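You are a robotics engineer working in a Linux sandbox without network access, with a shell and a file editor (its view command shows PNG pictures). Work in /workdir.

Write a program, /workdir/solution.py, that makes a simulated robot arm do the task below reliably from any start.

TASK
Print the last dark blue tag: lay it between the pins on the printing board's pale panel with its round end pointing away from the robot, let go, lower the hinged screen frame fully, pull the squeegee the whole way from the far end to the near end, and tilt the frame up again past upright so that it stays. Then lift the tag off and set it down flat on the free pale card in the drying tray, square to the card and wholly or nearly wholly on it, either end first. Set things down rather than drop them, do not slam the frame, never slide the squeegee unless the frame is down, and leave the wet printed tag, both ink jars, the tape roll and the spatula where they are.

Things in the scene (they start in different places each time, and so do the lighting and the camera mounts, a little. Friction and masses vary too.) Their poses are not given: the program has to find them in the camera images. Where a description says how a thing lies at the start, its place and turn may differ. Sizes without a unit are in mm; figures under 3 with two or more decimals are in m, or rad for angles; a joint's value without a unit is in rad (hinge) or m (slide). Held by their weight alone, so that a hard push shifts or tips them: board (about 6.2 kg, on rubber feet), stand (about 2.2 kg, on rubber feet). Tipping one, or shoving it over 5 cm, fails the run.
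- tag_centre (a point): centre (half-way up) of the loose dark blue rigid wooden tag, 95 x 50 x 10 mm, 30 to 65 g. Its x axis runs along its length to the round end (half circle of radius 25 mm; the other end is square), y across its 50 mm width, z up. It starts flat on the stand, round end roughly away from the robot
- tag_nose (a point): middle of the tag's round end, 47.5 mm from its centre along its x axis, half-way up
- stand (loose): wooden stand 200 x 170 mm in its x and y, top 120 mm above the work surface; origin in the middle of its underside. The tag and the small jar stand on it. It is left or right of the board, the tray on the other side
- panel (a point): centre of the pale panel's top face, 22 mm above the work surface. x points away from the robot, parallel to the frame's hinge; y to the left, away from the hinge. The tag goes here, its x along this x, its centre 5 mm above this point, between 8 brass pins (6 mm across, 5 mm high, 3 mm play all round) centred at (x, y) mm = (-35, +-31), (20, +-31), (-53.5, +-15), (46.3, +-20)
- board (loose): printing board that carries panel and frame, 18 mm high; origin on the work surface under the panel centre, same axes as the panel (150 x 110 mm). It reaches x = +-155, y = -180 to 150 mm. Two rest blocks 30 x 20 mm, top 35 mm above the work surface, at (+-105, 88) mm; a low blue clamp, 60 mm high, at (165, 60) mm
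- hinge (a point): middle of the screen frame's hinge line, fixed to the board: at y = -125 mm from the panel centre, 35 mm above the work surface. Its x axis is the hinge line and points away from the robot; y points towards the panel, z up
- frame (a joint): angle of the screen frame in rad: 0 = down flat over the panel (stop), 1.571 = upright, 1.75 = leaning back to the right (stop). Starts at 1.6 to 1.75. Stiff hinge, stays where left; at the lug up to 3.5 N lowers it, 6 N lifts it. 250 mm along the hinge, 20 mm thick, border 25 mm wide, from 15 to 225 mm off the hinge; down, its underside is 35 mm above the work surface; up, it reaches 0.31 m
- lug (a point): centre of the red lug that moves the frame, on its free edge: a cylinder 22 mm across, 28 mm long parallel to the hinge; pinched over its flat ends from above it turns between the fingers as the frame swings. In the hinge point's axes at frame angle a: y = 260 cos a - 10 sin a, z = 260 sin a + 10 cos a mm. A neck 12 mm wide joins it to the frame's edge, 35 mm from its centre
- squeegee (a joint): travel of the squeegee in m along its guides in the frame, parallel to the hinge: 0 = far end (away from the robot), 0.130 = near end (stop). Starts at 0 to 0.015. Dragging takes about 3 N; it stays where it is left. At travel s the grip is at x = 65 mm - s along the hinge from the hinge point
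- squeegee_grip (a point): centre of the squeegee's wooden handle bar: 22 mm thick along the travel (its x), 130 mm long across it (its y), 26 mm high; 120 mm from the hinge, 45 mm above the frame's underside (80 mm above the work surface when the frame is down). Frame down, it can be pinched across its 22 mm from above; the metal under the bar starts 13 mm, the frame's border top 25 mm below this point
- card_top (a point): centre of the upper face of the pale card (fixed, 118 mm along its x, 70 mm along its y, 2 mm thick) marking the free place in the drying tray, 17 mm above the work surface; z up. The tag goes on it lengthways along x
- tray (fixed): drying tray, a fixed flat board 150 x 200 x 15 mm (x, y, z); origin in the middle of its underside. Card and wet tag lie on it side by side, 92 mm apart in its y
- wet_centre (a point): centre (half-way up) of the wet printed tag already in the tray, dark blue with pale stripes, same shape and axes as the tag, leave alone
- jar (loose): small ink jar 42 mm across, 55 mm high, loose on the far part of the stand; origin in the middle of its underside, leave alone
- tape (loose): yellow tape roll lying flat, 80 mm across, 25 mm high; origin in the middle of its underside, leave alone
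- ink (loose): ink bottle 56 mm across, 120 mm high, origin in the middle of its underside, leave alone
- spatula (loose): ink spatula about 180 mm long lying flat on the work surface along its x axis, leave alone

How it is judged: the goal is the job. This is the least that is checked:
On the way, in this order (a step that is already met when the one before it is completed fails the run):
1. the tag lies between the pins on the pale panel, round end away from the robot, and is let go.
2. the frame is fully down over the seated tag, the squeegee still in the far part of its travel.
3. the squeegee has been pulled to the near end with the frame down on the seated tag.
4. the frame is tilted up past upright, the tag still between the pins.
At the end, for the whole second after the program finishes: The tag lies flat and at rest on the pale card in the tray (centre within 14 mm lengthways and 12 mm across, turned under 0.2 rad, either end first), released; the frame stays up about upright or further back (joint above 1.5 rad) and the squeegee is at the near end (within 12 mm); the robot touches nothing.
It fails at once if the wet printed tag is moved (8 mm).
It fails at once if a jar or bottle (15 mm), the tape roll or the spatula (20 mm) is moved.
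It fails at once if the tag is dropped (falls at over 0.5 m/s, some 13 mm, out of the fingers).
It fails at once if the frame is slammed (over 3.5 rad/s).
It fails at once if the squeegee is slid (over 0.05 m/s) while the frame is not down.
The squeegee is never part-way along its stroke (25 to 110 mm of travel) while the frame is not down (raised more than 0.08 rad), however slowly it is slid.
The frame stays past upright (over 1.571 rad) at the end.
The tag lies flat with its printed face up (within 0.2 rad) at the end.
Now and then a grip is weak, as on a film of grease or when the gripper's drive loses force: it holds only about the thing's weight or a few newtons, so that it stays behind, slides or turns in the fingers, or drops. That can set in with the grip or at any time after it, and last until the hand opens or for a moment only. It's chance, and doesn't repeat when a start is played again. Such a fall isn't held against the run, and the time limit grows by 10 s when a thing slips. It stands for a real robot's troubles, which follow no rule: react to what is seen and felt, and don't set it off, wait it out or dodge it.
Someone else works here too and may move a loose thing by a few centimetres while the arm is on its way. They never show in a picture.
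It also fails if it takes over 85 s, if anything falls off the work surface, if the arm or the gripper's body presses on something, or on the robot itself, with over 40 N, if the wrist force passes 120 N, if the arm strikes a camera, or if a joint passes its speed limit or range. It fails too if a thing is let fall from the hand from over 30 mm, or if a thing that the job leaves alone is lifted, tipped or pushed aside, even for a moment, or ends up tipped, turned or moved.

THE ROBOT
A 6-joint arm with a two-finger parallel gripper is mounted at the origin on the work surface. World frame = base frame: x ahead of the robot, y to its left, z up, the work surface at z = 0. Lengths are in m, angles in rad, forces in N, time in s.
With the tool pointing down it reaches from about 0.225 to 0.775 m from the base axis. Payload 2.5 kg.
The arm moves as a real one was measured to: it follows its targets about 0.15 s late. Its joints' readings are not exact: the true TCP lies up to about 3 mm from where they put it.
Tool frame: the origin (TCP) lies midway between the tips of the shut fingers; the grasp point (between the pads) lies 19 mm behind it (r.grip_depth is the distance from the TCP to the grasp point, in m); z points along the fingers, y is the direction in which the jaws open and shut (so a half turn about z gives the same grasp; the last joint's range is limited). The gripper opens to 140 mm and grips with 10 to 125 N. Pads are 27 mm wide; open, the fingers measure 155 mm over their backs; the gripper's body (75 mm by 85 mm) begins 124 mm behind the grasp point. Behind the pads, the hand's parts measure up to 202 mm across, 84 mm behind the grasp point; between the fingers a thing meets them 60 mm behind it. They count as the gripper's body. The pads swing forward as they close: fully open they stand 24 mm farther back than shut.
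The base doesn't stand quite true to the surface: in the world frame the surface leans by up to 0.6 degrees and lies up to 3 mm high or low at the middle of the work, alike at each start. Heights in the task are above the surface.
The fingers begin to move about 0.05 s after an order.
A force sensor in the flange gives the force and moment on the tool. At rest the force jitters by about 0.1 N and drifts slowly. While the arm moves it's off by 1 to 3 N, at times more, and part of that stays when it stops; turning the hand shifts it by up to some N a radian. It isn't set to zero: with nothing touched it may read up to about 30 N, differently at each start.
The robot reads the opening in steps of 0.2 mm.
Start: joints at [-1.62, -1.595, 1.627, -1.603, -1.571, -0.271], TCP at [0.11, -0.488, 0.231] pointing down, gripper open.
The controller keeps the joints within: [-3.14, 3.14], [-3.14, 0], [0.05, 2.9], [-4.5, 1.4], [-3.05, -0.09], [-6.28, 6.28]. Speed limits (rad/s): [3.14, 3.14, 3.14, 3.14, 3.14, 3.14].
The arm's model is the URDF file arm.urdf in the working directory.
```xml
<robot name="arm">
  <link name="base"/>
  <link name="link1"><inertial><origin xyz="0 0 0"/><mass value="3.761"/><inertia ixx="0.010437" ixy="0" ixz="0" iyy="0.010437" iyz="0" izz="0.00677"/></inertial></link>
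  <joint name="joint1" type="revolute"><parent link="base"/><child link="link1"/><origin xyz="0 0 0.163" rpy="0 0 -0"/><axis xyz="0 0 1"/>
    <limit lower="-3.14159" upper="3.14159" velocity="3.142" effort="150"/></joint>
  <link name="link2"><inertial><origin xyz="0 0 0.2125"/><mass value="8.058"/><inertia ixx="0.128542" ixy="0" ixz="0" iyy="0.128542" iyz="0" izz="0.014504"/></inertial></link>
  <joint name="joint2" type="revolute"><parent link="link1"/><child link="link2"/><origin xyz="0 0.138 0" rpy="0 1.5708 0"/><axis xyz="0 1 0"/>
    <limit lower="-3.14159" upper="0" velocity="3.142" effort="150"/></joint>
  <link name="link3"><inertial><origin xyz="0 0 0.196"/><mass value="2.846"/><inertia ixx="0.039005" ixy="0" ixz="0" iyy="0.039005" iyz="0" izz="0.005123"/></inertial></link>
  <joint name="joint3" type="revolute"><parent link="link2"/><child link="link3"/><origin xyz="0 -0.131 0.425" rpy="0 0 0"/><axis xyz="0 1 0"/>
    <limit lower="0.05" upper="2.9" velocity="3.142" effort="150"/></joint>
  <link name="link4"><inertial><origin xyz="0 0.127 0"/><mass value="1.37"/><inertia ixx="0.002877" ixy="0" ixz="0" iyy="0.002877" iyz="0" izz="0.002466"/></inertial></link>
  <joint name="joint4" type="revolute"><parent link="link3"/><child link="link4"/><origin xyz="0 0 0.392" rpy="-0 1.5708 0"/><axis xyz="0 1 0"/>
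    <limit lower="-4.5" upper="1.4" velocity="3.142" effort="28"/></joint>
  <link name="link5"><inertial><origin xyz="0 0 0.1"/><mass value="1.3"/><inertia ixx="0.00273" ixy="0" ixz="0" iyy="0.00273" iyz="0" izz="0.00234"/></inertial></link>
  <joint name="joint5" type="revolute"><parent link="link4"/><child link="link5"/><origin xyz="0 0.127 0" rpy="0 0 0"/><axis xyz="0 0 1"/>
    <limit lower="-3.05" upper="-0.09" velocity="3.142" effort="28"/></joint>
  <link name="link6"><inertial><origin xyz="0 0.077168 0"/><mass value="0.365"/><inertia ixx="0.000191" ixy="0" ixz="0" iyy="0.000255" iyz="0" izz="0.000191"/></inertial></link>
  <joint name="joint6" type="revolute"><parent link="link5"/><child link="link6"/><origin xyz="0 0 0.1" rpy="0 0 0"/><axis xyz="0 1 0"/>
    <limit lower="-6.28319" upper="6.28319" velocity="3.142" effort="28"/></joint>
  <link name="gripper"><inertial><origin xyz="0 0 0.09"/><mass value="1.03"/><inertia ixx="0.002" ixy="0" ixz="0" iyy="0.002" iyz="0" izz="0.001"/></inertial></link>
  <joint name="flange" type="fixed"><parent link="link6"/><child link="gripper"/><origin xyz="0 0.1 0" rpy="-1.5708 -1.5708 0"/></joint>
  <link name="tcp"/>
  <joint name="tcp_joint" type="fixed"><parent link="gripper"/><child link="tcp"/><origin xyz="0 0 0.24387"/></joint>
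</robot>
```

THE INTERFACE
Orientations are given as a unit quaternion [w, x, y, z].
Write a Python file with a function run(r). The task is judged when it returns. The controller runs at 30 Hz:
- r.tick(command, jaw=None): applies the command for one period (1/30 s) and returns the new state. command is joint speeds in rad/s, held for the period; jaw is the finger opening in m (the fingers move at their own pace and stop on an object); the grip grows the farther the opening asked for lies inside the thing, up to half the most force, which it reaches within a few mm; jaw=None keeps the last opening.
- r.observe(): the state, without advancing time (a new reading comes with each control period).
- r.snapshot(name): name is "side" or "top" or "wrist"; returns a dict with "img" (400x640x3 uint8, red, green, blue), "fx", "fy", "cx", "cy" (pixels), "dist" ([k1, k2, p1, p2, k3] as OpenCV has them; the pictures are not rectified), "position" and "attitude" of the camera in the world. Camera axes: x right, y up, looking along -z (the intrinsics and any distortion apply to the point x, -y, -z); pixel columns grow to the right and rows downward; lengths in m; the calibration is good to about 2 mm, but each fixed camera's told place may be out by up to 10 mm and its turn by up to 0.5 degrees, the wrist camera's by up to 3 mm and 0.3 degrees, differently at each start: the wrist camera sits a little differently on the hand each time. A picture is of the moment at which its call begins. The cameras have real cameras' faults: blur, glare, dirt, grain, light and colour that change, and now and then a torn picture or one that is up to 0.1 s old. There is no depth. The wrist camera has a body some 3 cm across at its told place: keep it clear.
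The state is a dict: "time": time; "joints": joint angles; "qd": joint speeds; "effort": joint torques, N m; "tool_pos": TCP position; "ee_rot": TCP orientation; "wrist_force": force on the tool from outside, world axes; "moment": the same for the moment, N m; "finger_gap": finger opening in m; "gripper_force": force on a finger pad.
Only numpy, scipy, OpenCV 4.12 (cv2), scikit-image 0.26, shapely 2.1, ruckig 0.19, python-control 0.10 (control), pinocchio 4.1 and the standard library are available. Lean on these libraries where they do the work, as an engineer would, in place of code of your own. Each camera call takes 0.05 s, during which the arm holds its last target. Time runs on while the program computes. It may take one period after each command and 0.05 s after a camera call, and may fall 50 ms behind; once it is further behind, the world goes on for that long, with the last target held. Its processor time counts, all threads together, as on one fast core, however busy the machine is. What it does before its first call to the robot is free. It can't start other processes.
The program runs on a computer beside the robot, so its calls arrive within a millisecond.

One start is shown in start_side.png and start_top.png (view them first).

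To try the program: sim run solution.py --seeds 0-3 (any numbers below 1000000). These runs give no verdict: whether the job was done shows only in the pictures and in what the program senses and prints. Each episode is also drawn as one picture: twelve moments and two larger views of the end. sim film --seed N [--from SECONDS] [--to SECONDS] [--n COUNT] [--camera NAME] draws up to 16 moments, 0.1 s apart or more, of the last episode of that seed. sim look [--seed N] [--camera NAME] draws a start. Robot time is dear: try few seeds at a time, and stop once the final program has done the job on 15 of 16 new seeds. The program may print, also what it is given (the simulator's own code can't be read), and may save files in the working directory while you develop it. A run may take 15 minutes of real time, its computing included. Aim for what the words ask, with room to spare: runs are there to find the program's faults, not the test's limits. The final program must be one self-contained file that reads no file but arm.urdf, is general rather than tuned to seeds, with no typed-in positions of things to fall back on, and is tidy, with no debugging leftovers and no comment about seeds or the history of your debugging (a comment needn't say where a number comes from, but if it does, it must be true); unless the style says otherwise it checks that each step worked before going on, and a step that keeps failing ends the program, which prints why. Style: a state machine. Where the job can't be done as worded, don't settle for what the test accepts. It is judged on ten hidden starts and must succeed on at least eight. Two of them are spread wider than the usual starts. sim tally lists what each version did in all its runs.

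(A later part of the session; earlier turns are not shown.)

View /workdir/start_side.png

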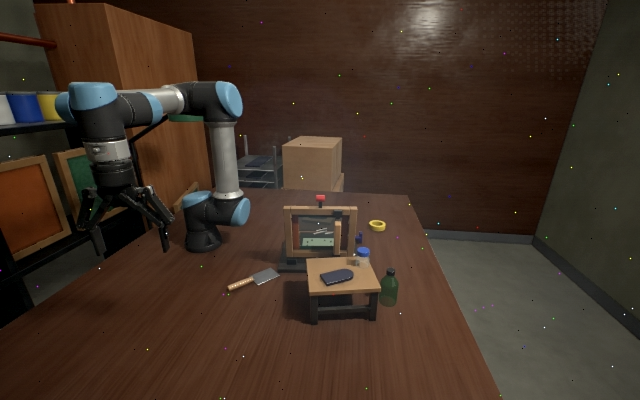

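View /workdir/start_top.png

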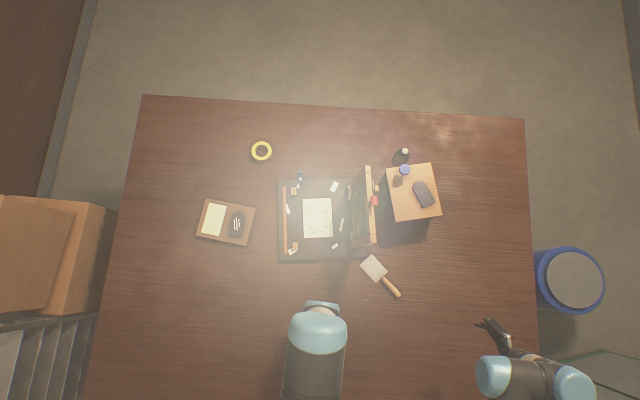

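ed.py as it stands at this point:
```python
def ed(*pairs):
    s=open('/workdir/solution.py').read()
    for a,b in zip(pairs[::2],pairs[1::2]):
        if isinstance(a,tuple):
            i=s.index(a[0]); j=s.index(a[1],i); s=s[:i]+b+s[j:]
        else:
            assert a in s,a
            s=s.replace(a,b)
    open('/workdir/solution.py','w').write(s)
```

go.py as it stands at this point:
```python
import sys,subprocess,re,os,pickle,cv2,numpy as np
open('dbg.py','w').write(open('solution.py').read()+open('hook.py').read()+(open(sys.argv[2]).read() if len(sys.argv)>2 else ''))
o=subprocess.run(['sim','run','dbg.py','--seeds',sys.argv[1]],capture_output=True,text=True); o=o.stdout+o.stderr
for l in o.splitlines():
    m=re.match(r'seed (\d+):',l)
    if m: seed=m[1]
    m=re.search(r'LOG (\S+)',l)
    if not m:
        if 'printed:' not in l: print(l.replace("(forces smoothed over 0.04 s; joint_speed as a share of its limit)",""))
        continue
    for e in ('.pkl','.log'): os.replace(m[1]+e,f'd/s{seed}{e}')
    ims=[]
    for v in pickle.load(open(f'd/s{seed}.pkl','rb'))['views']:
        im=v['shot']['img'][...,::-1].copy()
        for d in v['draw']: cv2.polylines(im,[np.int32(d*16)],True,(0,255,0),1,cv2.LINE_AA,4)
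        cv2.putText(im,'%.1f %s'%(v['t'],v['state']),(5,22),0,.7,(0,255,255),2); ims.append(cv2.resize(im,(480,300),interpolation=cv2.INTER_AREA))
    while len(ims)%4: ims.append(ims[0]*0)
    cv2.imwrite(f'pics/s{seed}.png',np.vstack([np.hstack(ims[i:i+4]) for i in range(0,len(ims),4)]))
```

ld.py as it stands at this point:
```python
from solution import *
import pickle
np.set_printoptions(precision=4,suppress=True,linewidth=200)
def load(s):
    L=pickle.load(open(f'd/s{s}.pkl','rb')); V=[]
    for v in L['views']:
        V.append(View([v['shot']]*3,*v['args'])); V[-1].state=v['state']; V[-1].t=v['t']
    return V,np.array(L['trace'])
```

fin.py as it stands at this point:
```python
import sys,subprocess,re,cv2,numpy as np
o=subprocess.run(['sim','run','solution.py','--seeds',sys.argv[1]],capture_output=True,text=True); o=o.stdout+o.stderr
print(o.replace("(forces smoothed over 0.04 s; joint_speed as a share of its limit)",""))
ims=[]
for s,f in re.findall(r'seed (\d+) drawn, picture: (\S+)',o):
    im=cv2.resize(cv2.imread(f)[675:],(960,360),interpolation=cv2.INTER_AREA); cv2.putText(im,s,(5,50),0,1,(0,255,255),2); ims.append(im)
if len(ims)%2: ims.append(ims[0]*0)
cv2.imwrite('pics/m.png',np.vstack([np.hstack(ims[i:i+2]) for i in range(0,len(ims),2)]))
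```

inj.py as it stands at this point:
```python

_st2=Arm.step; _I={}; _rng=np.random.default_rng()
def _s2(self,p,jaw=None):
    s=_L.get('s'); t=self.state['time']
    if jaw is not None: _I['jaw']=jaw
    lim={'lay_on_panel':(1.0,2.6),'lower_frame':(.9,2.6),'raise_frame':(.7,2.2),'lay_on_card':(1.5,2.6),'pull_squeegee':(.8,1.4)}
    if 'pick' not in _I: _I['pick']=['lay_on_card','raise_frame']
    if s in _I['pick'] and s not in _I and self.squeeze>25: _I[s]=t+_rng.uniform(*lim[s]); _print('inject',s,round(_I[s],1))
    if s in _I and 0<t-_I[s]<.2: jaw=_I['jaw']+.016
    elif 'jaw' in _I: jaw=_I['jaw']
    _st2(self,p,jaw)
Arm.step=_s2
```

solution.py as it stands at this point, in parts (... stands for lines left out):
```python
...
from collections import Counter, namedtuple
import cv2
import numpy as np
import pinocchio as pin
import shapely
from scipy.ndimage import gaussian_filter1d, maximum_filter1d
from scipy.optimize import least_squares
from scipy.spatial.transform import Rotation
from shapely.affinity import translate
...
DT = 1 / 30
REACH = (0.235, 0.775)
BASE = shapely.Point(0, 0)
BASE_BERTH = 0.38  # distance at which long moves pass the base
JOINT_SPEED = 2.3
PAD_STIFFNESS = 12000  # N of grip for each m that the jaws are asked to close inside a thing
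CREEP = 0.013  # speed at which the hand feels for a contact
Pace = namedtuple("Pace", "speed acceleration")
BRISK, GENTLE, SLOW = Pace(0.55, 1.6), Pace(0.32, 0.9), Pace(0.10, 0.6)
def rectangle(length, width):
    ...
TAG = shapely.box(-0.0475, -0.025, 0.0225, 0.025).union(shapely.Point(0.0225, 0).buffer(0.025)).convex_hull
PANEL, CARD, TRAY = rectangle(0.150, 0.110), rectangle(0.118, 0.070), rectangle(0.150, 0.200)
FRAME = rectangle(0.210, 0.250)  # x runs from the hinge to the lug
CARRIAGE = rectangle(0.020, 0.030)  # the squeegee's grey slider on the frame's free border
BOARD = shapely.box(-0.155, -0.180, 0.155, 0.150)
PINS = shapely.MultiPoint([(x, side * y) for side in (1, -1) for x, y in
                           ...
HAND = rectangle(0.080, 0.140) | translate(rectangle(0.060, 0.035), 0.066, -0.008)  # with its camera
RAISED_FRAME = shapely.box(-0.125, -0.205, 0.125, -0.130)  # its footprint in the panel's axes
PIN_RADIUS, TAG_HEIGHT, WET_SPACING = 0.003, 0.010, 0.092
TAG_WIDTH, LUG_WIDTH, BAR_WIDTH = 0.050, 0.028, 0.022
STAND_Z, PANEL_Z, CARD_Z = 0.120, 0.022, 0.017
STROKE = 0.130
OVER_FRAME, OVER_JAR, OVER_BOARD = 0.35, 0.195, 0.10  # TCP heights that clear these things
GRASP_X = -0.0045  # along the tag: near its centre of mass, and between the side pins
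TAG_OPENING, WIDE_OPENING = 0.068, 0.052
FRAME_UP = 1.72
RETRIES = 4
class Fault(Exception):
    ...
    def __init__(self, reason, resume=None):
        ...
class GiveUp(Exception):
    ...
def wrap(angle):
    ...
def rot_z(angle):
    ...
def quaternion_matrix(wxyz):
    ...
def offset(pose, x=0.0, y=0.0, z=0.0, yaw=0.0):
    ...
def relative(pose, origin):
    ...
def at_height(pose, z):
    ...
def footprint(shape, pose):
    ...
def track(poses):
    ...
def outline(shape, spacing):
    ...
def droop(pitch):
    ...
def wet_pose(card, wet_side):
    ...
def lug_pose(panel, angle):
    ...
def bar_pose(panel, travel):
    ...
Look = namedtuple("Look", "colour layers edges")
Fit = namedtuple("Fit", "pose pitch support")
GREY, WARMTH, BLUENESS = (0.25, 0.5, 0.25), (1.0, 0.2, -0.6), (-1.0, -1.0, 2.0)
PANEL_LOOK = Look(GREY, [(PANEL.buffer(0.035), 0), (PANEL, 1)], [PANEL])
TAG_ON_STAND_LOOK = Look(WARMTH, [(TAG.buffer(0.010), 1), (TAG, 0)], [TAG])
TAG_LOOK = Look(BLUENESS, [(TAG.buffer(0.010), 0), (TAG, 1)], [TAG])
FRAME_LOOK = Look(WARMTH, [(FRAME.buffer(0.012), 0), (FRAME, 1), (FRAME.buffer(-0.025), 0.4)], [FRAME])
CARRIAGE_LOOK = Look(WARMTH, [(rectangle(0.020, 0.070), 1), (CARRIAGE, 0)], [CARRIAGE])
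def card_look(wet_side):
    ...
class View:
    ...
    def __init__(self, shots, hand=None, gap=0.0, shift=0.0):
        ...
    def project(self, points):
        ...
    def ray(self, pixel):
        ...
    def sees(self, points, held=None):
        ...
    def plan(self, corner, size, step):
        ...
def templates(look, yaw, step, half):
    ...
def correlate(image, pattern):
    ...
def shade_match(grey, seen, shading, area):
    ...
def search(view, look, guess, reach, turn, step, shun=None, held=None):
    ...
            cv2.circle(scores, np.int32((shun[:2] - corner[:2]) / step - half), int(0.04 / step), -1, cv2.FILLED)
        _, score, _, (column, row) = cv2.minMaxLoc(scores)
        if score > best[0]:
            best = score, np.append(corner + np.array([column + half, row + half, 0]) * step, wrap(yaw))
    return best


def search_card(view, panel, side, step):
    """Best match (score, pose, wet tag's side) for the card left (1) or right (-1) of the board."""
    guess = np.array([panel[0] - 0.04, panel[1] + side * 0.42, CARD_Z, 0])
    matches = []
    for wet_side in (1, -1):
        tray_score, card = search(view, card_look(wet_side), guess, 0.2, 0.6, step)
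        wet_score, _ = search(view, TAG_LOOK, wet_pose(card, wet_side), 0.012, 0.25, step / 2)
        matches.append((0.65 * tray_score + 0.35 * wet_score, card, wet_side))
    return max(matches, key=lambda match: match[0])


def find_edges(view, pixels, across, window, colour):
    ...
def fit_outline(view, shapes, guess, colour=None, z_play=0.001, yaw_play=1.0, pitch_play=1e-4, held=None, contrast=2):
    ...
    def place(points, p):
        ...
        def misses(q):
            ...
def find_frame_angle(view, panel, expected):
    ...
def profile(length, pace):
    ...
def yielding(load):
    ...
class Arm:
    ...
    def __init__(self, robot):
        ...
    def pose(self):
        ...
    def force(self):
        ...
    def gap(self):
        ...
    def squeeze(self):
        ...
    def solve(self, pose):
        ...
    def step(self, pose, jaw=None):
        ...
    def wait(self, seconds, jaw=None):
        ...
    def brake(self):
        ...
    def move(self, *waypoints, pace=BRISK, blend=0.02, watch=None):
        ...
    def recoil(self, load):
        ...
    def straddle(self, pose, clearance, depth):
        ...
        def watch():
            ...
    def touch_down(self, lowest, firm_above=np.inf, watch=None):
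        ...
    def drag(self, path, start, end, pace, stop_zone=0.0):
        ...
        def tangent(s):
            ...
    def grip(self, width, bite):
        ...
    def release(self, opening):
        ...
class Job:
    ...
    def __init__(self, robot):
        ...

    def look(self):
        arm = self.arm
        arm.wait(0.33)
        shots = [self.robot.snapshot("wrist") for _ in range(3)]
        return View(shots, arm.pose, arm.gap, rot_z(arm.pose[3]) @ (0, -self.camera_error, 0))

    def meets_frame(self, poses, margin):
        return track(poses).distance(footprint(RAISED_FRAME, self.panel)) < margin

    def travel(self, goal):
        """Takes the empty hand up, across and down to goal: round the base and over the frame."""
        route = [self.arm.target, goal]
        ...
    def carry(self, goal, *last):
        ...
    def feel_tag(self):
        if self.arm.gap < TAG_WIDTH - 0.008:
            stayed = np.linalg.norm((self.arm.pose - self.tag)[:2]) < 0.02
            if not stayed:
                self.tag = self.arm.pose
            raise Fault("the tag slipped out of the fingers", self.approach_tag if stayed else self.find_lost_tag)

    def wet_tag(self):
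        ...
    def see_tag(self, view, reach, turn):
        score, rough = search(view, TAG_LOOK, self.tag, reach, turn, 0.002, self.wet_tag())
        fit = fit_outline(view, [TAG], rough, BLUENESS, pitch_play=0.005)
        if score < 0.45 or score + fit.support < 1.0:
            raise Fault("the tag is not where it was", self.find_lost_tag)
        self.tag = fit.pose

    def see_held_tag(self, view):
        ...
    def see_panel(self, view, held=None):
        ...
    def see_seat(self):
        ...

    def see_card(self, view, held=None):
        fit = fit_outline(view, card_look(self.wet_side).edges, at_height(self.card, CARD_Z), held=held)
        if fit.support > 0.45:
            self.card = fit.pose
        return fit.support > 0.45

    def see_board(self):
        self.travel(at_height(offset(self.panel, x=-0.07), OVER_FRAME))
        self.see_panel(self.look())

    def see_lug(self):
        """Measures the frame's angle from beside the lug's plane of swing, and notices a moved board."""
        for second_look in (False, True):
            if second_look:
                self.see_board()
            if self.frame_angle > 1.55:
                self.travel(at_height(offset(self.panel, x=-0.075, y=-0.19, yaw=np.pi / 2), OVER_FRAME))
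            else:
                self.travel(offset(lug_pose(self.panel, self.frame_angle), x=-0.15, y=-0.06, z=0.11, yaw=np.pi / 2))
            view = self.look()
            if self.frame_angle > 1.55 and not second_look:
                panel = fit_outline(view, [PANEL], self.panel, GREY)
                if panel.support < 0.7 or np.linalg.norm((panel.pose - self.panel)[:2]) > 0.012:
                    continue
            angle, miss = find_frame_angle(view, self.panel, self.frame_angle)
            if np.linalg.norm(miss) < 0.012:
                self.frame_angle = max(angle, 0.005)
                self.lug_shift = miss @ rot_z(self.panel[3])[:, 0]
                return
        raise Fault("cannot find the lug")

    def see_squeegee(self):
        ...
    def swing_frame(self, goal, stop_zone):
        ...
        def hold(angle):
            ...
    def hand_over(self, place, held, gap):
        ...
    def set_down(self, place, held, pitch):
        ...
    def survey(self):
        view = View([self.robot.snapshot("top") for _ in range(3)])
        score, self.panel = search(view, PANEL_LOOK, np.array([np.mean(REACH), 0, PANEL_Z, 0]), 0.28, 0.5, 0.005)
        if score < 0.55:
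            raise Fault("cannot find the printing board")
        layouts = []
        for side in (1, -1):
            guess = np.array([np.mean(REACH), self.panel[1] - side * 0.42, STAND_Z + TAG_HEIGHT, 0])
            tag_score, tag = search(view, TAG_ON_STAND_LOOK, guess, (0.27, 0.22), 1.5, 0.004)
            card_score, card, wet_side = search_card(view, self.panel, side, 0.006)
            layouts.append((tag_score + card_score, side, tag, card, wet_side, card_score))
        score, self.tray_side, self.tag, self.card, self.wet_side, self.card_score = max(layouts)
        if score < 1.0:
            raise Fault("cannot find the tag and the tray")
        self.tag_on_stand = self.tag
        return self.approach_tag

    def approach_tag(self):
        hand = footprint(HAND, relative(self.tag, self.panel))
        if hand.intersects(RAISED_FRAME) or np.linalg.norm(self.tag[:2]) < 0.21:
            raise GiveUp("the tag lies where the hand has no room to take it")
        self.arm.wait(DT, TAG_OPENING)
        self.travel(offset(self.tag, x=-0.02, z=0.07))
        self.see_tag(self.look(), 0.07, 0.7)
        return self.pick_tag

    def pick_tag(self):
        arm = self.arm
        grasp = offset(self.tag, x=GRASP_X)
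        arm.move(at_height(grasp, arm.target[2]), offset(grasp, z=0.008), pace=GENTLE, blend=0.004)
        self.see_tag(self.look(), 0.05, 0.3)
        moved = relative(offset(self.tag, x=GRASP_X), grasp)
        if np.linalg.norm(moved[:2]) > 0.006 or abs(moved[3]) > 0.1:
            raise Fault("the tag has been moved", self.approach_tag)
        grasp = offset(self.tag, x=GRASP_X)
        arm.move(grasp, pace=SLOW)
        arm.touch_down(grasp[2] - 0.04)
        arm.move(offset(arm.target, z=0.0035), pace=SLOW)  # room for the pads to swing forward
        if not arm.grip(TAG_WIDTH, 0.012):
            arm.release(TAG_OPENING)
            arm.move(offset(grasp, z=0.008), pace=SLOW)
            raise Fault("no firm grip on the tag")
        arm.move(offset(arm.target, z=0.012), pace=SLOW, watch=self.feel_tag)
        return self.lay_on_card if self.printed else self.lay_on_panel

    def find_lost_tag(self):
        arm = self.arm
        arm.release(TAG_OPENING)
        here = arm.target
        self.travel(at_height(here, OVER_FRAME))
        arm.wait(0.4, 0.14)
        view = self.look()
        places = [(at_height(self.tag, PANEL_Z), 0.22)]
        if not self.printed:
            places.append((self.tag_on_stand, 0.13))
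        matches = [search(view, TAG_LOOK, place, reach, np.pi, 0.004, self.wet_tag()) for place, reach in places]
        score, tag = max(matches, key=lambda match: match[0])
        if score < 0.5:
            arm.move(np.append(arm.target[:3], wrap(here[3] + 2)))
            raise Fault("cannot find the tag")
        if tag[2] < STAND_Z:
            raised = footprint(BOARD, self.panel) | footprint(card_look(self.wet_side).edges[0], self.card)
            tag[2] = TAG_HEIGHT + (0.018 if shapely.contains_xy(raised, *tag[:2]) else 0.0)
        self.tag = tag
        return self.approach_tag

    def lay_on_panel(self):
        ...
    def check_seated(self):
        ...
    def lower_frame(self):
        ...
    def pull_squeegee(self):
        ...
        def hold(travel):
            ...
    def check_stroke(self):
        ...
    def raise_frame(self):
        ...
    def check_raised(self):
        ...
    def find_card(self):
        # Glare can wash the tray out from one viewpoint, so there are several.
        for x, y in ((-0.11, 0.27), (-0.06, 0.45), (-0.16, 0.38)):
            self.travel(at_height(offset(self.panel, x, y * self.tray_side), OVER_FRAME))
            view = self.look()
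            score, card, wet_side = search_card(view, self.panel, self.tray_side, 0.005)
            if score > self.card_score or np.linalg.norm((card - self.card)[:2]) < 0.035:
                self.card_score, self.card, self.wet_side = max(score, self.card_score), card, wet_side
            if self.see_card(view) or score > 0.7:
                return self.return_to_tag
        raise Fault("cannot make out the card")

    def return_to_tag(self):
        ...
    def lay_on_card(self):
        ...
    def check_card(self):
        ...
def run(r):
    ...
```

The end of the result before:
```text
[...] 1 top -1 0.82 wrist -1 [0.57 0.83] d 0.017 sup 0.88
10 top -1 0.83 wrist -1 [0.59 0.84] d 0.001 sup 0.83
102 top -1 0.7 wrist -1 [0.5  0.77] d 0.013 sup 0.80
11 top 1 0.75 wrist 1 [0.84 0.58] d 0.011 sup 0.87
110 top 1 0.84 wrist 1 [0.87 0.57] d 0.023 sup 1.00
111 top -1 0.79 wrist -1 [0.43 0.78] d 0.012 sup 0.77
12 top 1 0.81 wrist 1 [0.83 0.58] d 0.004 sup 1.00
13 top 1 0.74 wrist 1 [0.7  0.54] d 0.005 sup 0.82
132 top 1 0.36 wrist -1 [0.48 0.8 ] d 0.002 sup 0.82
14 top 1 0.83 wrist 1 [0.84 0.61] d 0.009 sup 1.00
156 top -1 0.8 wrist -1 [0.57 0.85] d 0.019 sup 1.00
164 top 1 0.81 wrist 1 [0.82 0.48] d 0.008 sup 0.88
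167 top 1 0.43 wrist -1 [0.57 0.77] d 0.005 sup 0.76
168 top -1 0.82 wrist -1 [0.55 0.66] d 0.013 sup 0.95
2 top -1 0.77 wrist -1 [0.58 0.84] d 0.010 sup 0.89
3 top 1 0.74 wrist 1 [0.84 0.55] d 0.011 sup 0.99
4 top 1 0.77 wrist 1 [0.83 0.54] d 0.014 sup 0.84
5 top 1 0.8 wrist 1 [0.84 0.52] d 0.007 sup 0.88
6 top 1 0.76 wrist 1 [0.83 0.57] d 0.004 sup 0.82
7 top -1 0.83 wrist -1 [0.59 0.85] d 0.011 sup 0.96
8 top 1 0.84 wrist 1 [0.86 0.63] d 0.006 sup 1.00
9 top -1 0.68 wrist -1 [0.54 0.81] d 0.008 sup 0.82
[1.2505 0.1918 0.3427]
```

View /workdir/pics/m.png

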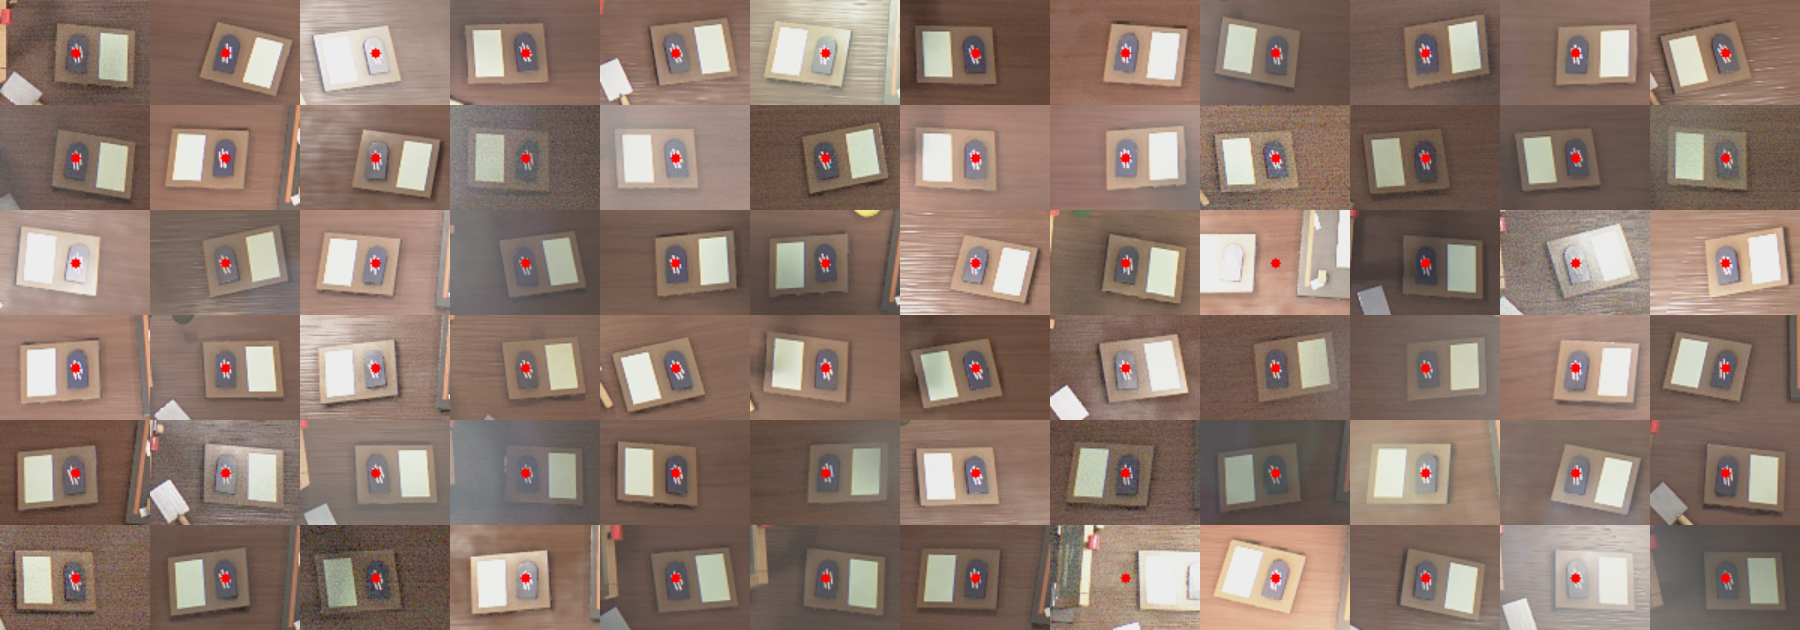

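```bash
cd /workdir; python3 - <<'E'
from ed import ed
ed(("            if score > self.card_score or","                return self.return_to_tag"),'''            if score > self.card_score:
                self.card_score, self.card, self.wet_side = score, card, wet_side
            elif np.linalg.norm((card - self.card)[:2]) < 0.035:
                self.card = card
            if self.card_score > 0.58 and (self.see_card(view) or score > 0.7):
''',"        if score < 1.0:\n","        if score < 0.9:\n")
E
sed -i "s/'lay_on_card':(1.5,2.6)/'lay_on_card':(1.7,2.3)/; s/\['lay_on_card','raise_frame'\]/['lay_on_card']/" inj.py; python3 go.py 13,1 inj.py; sim tally | tail -2; python3 -c "
from ld import *
rows=[]
for s in (1,13):
    V,T=load(s); i=[v.state for v in V].index('find_lost_tag'); W=[V[i],V[min(i+2,len(V)-1)],V[-2],V[-1]]
    rows.append(np.hstack([cv2.resize(v.img[...,::-1].astype(np.uint8),(480,300)) for v in W]))
cv2.imwrite('pics/m.png',np.vstack(rows))"
```

View /workdir/pics/m.png

```text
seed 13: ran (71.06 s, 3.09 s of it while the program computed)
  peaks : {'wrist_N': 18.04, 'joint_speed': 0.63}; upsets: ['board was moved 32 mm at 11.1 s']
    17.3 The tag is seated, 0.3 mm off centre
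    seat [-0.0003 -0.0002  0.0097 -0.0082]
    34.8 The squeegee is pulled to 131 mm
    42.0 The frame is up at 1.68 rad
    frame 1.682
    51.4 The grip feels weak; gripping again
    inject lay_on_card 54.7
    55.2 lay_on_card: the tag slipped out of the fingers; trying again
    69.8 Done: the tag lies on the card, 4.4 mm off centre, turned 0.00 rad
    card [ 0.0042 -0.0013  0.0111  0.0042]
seed 1: ran (69.57 s, 3.07 s of it while the program computed)
  peaks : {'wrist_N': 43.28, 'joint_speed': 0.63}
    8.5 The grip feels weak; gripping again
    17.1 The tag is seated, 0.5 mm off centre
    seat [-0.0005 -0.0001  0.0096 -0.0032]
    34.5 The squeegee is pulled to 130 mm
    41.7 The frame is up at 1.69 rad
    frame 1.690
    inject lay_on_card 52.5
    53.2 lay_on_card: the tag slipped out of the fingers; trying again
    68.3 Done: the tag lies on the card, 0.1 mm off centre, turned -0.00 rad
    card [-0.0001  0.0001  0.0117 -0.0017]
seed 1 drawn, picture: /workdir/pics/film_60_1.png
seed 13 drawn, picture: /workdir/pics/film_60_13.png
2 run
version 13, dbg.py: 2 runs, on seeds 1,13; peak wrist force 43 N, highest fall 81 mm, largest shift of a thing to be left alone 0 mm
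The program as it stands hasn't run.
```

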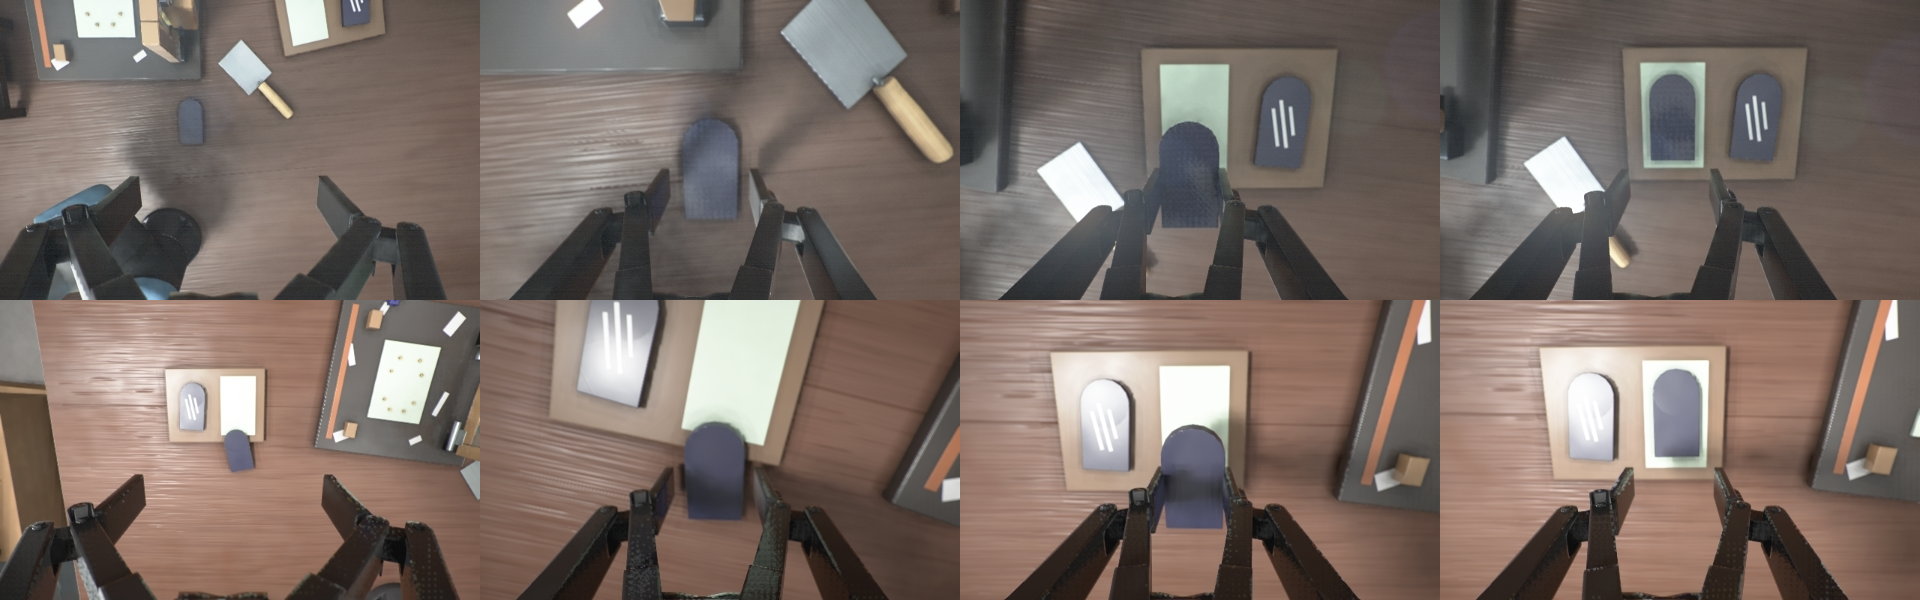

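```bash
cd /workdir; grep touch d/s1.log; python3 fin.py 3000-3007; cp pics/m.png pics/ma.png
```

View /workdir/pics/ma.png

```text
   7.6 touch_down None gap 0.0681 sq 1.5 dF [ 4.8  3.5 12.8]
   15.3 touch_down None gap 0.0461 sq 62.1 dF [ 2.4  1.  13.8]
   49.5 touch_down None gap 0.0681 sq 2.8 dF [ 8.7  1.2 21.8]
   60.6 touch_down None gap 0.0681 sq 8.2 dF [15.3  9.5 47.7]
   66.6 touch_down None gap 0.0464 sq 62.1 dF [ 1.9  2.1 16.2]
seed 3000: ran (57.61 s, 1.96 s of it while the program computed)
  peaks : {'wrist_N': 19.75, 'joint_speed': 0.61}; upsets: ['board was moved 17 mm at 9.7 s']
  printed:
    The tag is seated, 1.2 mm off centre
    The squeegee is pulled to 130 mm
    The frame is up at 1.70 rad
    Done: the tag lies on the card, 1.5 mm off centre, turned 0.00 rad
seed 3001: ran (58.94 s, 1.93 s of it while the program computed)
  peaks : {'wrist_N': 22.67, 'joint_speed': 0.62}
  printed:
    The grip feels weak; gripping again
    The tag is seated, 0.5 mm off centre
    The squeegee is pulled to 131 mm
    The frame is up at 1.71 rad
    Done: the tag lies on the card, 0.4 mm off centre, turned -0.00 rad
seed 3002: ran (58.92 s, 1.97 s of it while the program computed)
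  peaks : {'wrist_N': 23.85, 'joint_speed': 0.62}
  printed:
    The tag is seated, 0.2 mm off centre
    The squeegee is pulled to 130 mm
    The frame is up at 1.69 rad
    Done: the tag lies on the card, 1.4 mm off centre, turned 0.00 rad
seed 3003: ran (59.2 s, 2.02 s of it while the program computed)
  peaks : {'wrist_N': 24.64, 'joint_speed': 0.66}
  printed:
    The tag is seated, 0.7 mm off centre
    The squeegee is pulled to 131 mm
    The frame is up at 1.71 rad
    Done: the tag lies on the card, 1.2 mm off centre, turned -0.02 rad
seed 3004: ran (58.81 s, 1.93 s of it while the program computed)
  peaks : {'wrist_N': 17.74, 'joint_speed': 0.62}
  printed:
    The tag is seated, 0.3 mm off centre
    The squeegee is pulled to 131 mm
    The frame is up at 1.69 rad
    Done: the tag lies on the card, 1.1 mm off centre, turned 0.00 rad
seed 3005: ran (58.98 s, 1.96 s of it while the program computed)
  peaks : {'wrist_N': 25.61, 'joint_speed': 0.61}; upsets: ['board was moved 35 mm at 10.8 s']
  printed:
    The tag is seated, 0.9 mm off centre
    The squeegee is pulled to 131 mm
    The frame is up at 1.69 rad
    Done: the tag lies on the card, 0.7 mm off centre, turned 0.00 rad
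seed 3006: ran (58.93 s, 1.98 s of it while the program computed)
  peaks : {'wrist_N': 17.94, 'joint_speed': 0.61}; upsets: ['board was moved 27 mm at 10.3 s']
  printed:
    The tag is seated, 0.7 mm off centre
    The squeegee is pulled to 130 mm
    The frame is up at 1.67 rad
    Done: the tag lies on the card, 0.7 mm off centre, turned 0.01 rad
seed 3007: stopped at 7.19 s: the force at the wrist passed 120 N (7.19 s, 1.0 s of it while the program computed)
  peaks : {'wrist_N': 153.56, 'joint_speed': 0.53}
  printed:
    approach_tag: the tag is not where it was; trying again
seed 3000 drawn, picture: /workdir/pics/film_68_3000.png
seed 3001 drawn, picture: /workdir/pics/film_68_3001.png
seed 3002 drawn, picture: /workdir/pics/film_68_3002.png
seed 3003 drawn, picture: /workdir/pics/film_68_3003.png
seed 3004 drawn, picture: /workdir/pics/film_68_3004.png
seed 3005 drawn, picture: /workdir/pics/film_68_3005.png
seed 3006 drawn, picture: /workdir/pics/film_68_3006.png
seed 3007 drawn, picture: /workdir/pics/film_68_3007.png
8 run
```

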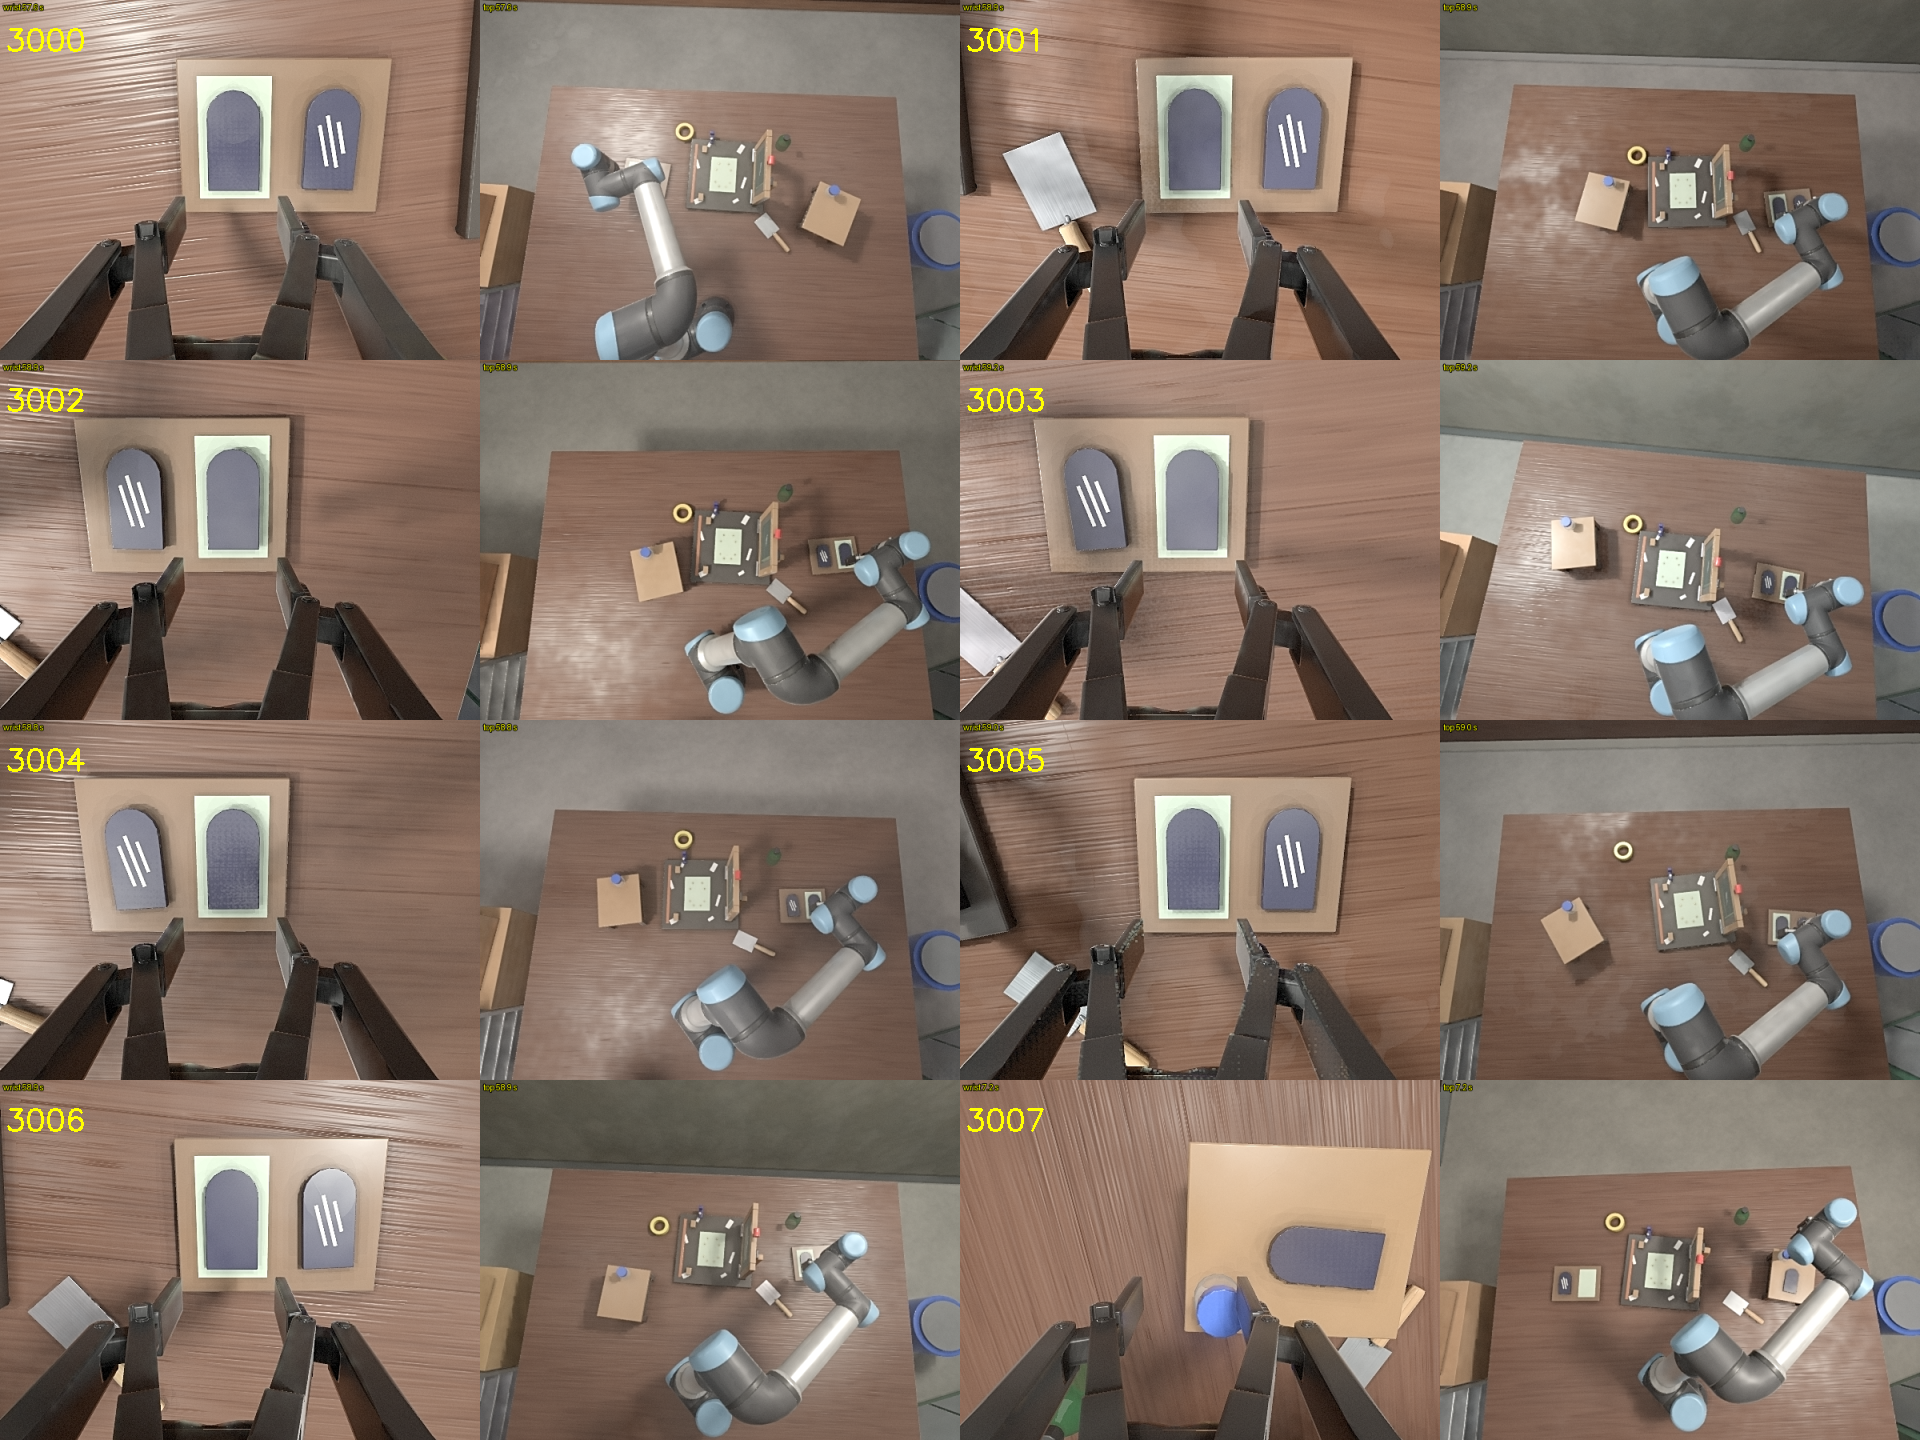

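```bash
cd /workdir; python3 go.py 3007; head -20 d/s3007.log; python3 -c "
from ld import *
V,T=load(3007); cv2.imwrite('pics/m.png',np.hstack([v.img[...,::-1].astype(np.uint8) for v in V[:3]]))"
```

View /workdir/pics/m.png

```text
seed 3007: ran (7.17 s, 1.12 s of it while the program computed)
  peaks : {'wrist_N': 2.26, 'joint_speed': 0.53}
    3.2 approach_tag: the tag is not where it was; trying again
    5.9 Gave up in approach_tag: the arm cannot reach [ 0.695 -0.236  0.35  -0.643]
seed 3007 drawn, picture: /workdir/pics/film_69_3007.png
1 run
0.0 survey
0.8 approach_tag
   search ['TAG_LOOK'] 0.38 [ 0.633  -0.29    0.13   -0.6083]
   fit ['TAG'] [ 0.629  -0.2929  0.1301 -0.3527] pitch 0.000 sup 0.72 rel [-0.0309 -0.0726 -0.07    0.0223]
!! approach_tag: the tag is not where it was; trying again
3.2 find_lost_tag
   search ['TAG_LOOK'] 0.51 [ 0.743  -0.248   0.022  -2.1306]
   search ['TAG_LOOK'] 0.49 [ 0.753  -0.25    0.13   -2.4078]
5.5 approach_tag
!! Gave up in approach_tag: the arm cannot reach [ 0.695 -0.236  0.35  -0.643]
```

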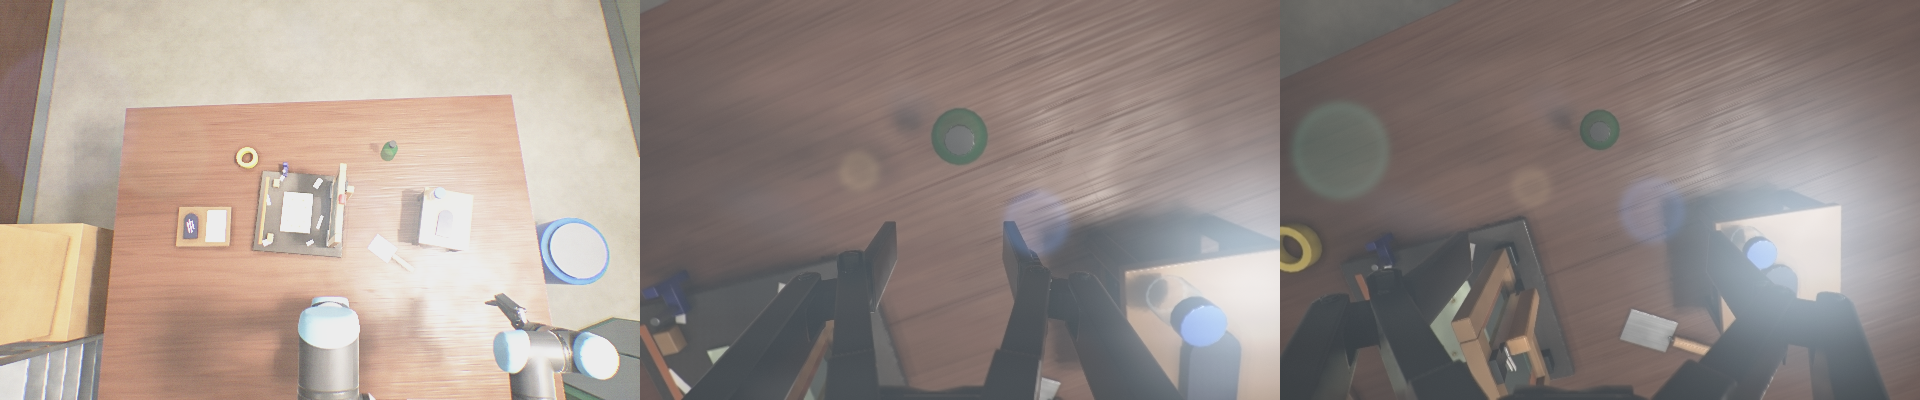

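```bash
cd /workdir; python3 - <<'E'
from ed import ed
ed("def search_card",'''def search_stand(view, panel, side):
    """Best match (score, pose) for the tag on the stand, left (1) or right (-1) of the board."""
    guess = np.array([np.mean(REACH), panel[1] + side * 0.42, STAND_Z + TAG_HEIGHT, 0])
    return search(view, TAG_ON_STAND_LOOK, guess, (0.27, 0.22), 1.5, 0.004)


def search_card''',
("            guess = np.array([np.mean(REACH), self.panel[1] - side","            card_score, card"),"            tag_score, tag = search_stand(view, self.panel, -side)\n",
'''        self.tag_on_stand = self.tag
        return self.approach_tag
''','''        return self.approach_tag if score - self.card_score > 0.8 else self.find_tag_on_stand

    def find_tag_on_stand(self):
        for side in (-self.tray_side, self.tray_side):
            for x, y in ((-0.11, 0.36), (0.02, 0.32), (-0.22, 0.46)):
                view = self.look_from_above(x, y * side)
                score, tag = search_stand(view, self.panel, side)
                if score > 0.7 and fit_outline(view, [TAG], tag, BLUENESS).support > 0.6:
                    if side == self.tray_side:
                        self.card_score, self.card, self.wet_side = search_card(self.top_view(), self.panel, -side, 0.006)
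                    self.tag, self.tray_side = tag, -side
                    return self.approach_tag
        raise GiveUp("cannot find the tag on the stand")
''','View([self.robot.snapshot("top") for _ in range(3)])',"self.top_view()",
"    def meets_frame",'''    def look_from_above(self, x, y):
        """Looks from high over a point in the panel's axes, or from as near to it as the arm gets."""
        pose = at_height(offset(self.panel, x, y), OVER_FRAME)
        pose[:2] *= min(1, 0.68 / np.linalg.norm(pose[:2]))
        self.travel(pose)
        return self.look()

    def top_view(self):
        return View([self.robot.snapshot("top") for _ in range(3)])

    def meets_frame''',
("    def see_board","    def see_lug"),"","self.see_board()","self.see_panel(self.look_from_above(-0.07, 0))",
'''            self.travel(at_height(offset(self.panel, x, y * self.tray_side), OVER_FRAME))
            view = self.look()
''',"            view = self.look_from_above(x, y * self.tray_side)\n",
'''            raise Fault("the tag is not where it was", self.find_lost_tag)''','''            untouched = self.tag_on_stand is None
            raise Fault("the tag is not where it was", self.find_tag_on_stand if untouched else self.find_lost_tag)''',
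"        arm.move(grasp, pace=SLOW)\n","        if self.tag_on_stand is None:\n            self.tag_on_stand = self.tag\n        arm.move(grasp, pace=SLOW)\n",
"        self.travel(offset(self.tag, x=-0.02, z=0.07))\n",'''        hover = offset(self.tag, x=-0.02, z=0.07)
        depth = max(OVER_JAR - hover[2], 0)
        self.travel(offset(hover, z=depth))
        if depth:
            self.arm.straddle(hover, depth, depth)
''',
"        if score < 0.5:\n            arm.move(np","        if score < 0.58 or fit_outline(view, [TAG], tag, BLUENESS, z_play=0.01).support < 0.55:\n            arm.move(np",
"search_card(view, panel, side, step):","search_card(view, panel, side, step=0.006):","self.panel, side, 0.006)","self.panel, side)","-side, 0.006)","-side)")
E
cat > t5.py <<'E'
from ld import *
import glob
for f in sorted(glob.glob('d/s*.log')):
    s=f[3:-4]; V,T=load(s)
    for v in V:
        if v.state=='find_lost_tag':
            sc,t=search(v,TAG_LOOK,at_height(v.hand,.022),.22 if s=='3007' else .08,np.pi,.004); print(s,'lost',round(sc,2),fit_outline(v,[TAG],t,BLUENESS,z_play=.01).support)
V,T=load(3007);P=search(V[0],PANEL_LOOK,np.array([.5,0,.022,0]),.28,.5,.005)[1]
for k in(1,-1):print(search_stand(V[0],P,-k),search_card(V[0],P,k))
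E
python3 t5.py; awk 'length>120' solution.py; python3 go.py 3007;head -14 d/s3007.log; sed -i "s/\['lay_on_card'\]$/['lay_on_panel']/" inj.py; python3 go.py 110,12 inj.py; sim tally | tail -3
```

```text
1 lost 0.51 0.6853932584269663
10 lost 0.71 0.6966292134831461
11 lost 0.77 0.8651685393258427
12 lost 0.65 1.0
13 lost 0.75 0.7865168539325843
2 lost 0.86 0.9325842696629213
3007 lost 0.51 0.2696629213483146
(0.6284106969833374, array([ 0.703, -0.244,  0.13 , -0.375])) (0.8495598584413528, array([0.479, 0.41 , 0.017, 0.   ]), 1)
(0.8467227220535278, array([0.463, 0.46 , 0.13 , 0.   ])) (0.3671418003737927, array([ 0.431 , -0.418 ,  0.017 , -0.2182]), 1)
seed 3007: ran (12.57 s, 1.38 s of it while the program computed)
  peaks : {'wrist_N': 2.11, 'joint_speed': 0.45}
    11.3 Gave up in find_tag_on_stand: cannot find the tag on the stand
seed 3007 drawn, picture: /workdir/pics/film_70_3007.png
1 run
0.0 survey
0.8 find_tag_on_stand
   search ['TAG_ON_STAND_LOOK'] 0.52 [ 0.603  -0.12    0.13   -0.1875]
   search ['TAG_ON_STAND_LOOK'] 0.59 [ 0.491  -0.1     0.13   -0.1875]
   search ['TAG_ON_STAND_LOOK'] 0.62 [ 0.475  -0.42    0.13   -0.0938]
   search ['TAG_ON_STAND_LOOK'] 0.68 [0.487 0.492 0.13  0.   ]
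   search ['TAG_ON_STAND_LOOK'] 0.6 [0.507 0.48  0.13  0.   ]
   search ['TAG_ON_STAND_LOOK'] 0.7 [0.463 0.512 0.13  0.   ]
   fit ['TAG'] [0.4629 0.512  0.1298 0.001 ] pitch 0.000 sup 0.60 rel [ 0.1225 -0.0563 -0.2202  0.1119]
!! Gave up in find_tag_on_stand: cannot find the tag on the stand
seed 110: ran (72.67 s, 3.32 s of it while the program computed)
  peaks : {'wrist_N': 47.1, 'joint_speed': 0.61}
    inject lay_on_panel 11.8
    12.5 lay_on_panel: the tag slipped out of the fingers; trying again
    30.8 The tag is seated, 0.4 mm off centre
    seat [ 0.0002 -0.0004  0.0097 -0.0035]
    48.2 The squeegee is pulled to 130 mm
    55.4 The frame is up at 1.67 rad
    frame 1.672
    71.4 Done: the tag lies on the card, 0.9 mm off centre, turned -0.00 rad
    card [-0.0006  0.0007  0.01   -0.0004]
seed 12: ran (70.07 s, 3.2 s of it while the program computed)
  peaks : {'wrist_N': 31.37, 'joint_speed': 0.6}
    inject lay_on_panel 9.4
    10.0 lay_on_panel: the tag slipped out of the fingers; trying again
    27.9 The tag is seated, 0.1 mm off centre
    seat [0.0001 0.0001 0.0096 0.006 ]
    45.4 The squeegee is pulled to 130 mm
    52.6 The frame is up at 1.68 rad
    frame 1.684
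    68.8 Done: the tag lies on the card, 0.5 mm off centre, turned 0.00 rad
    card [-0.0004  0.0003  0.0101  0.0001]
seed 12 drawn, picture: /workdir/pics/film_72_12.png
seed 110 drawn, picture: /workdir/pics/film_72_110.png
2 run
version 16, dbg.py: 1 runs, on seeds 3007; peak wrist force 2 N, highest fall 0 mm, largest shift of a thing to be left alone 0 mm
version 17, dbg.py: 2 runs, on seeds 12,110; peak wrist force 47 N, highest fall 170 mm, largest shift of a thing to be left alone 1 mm
The program as it stands hasn't run.
```

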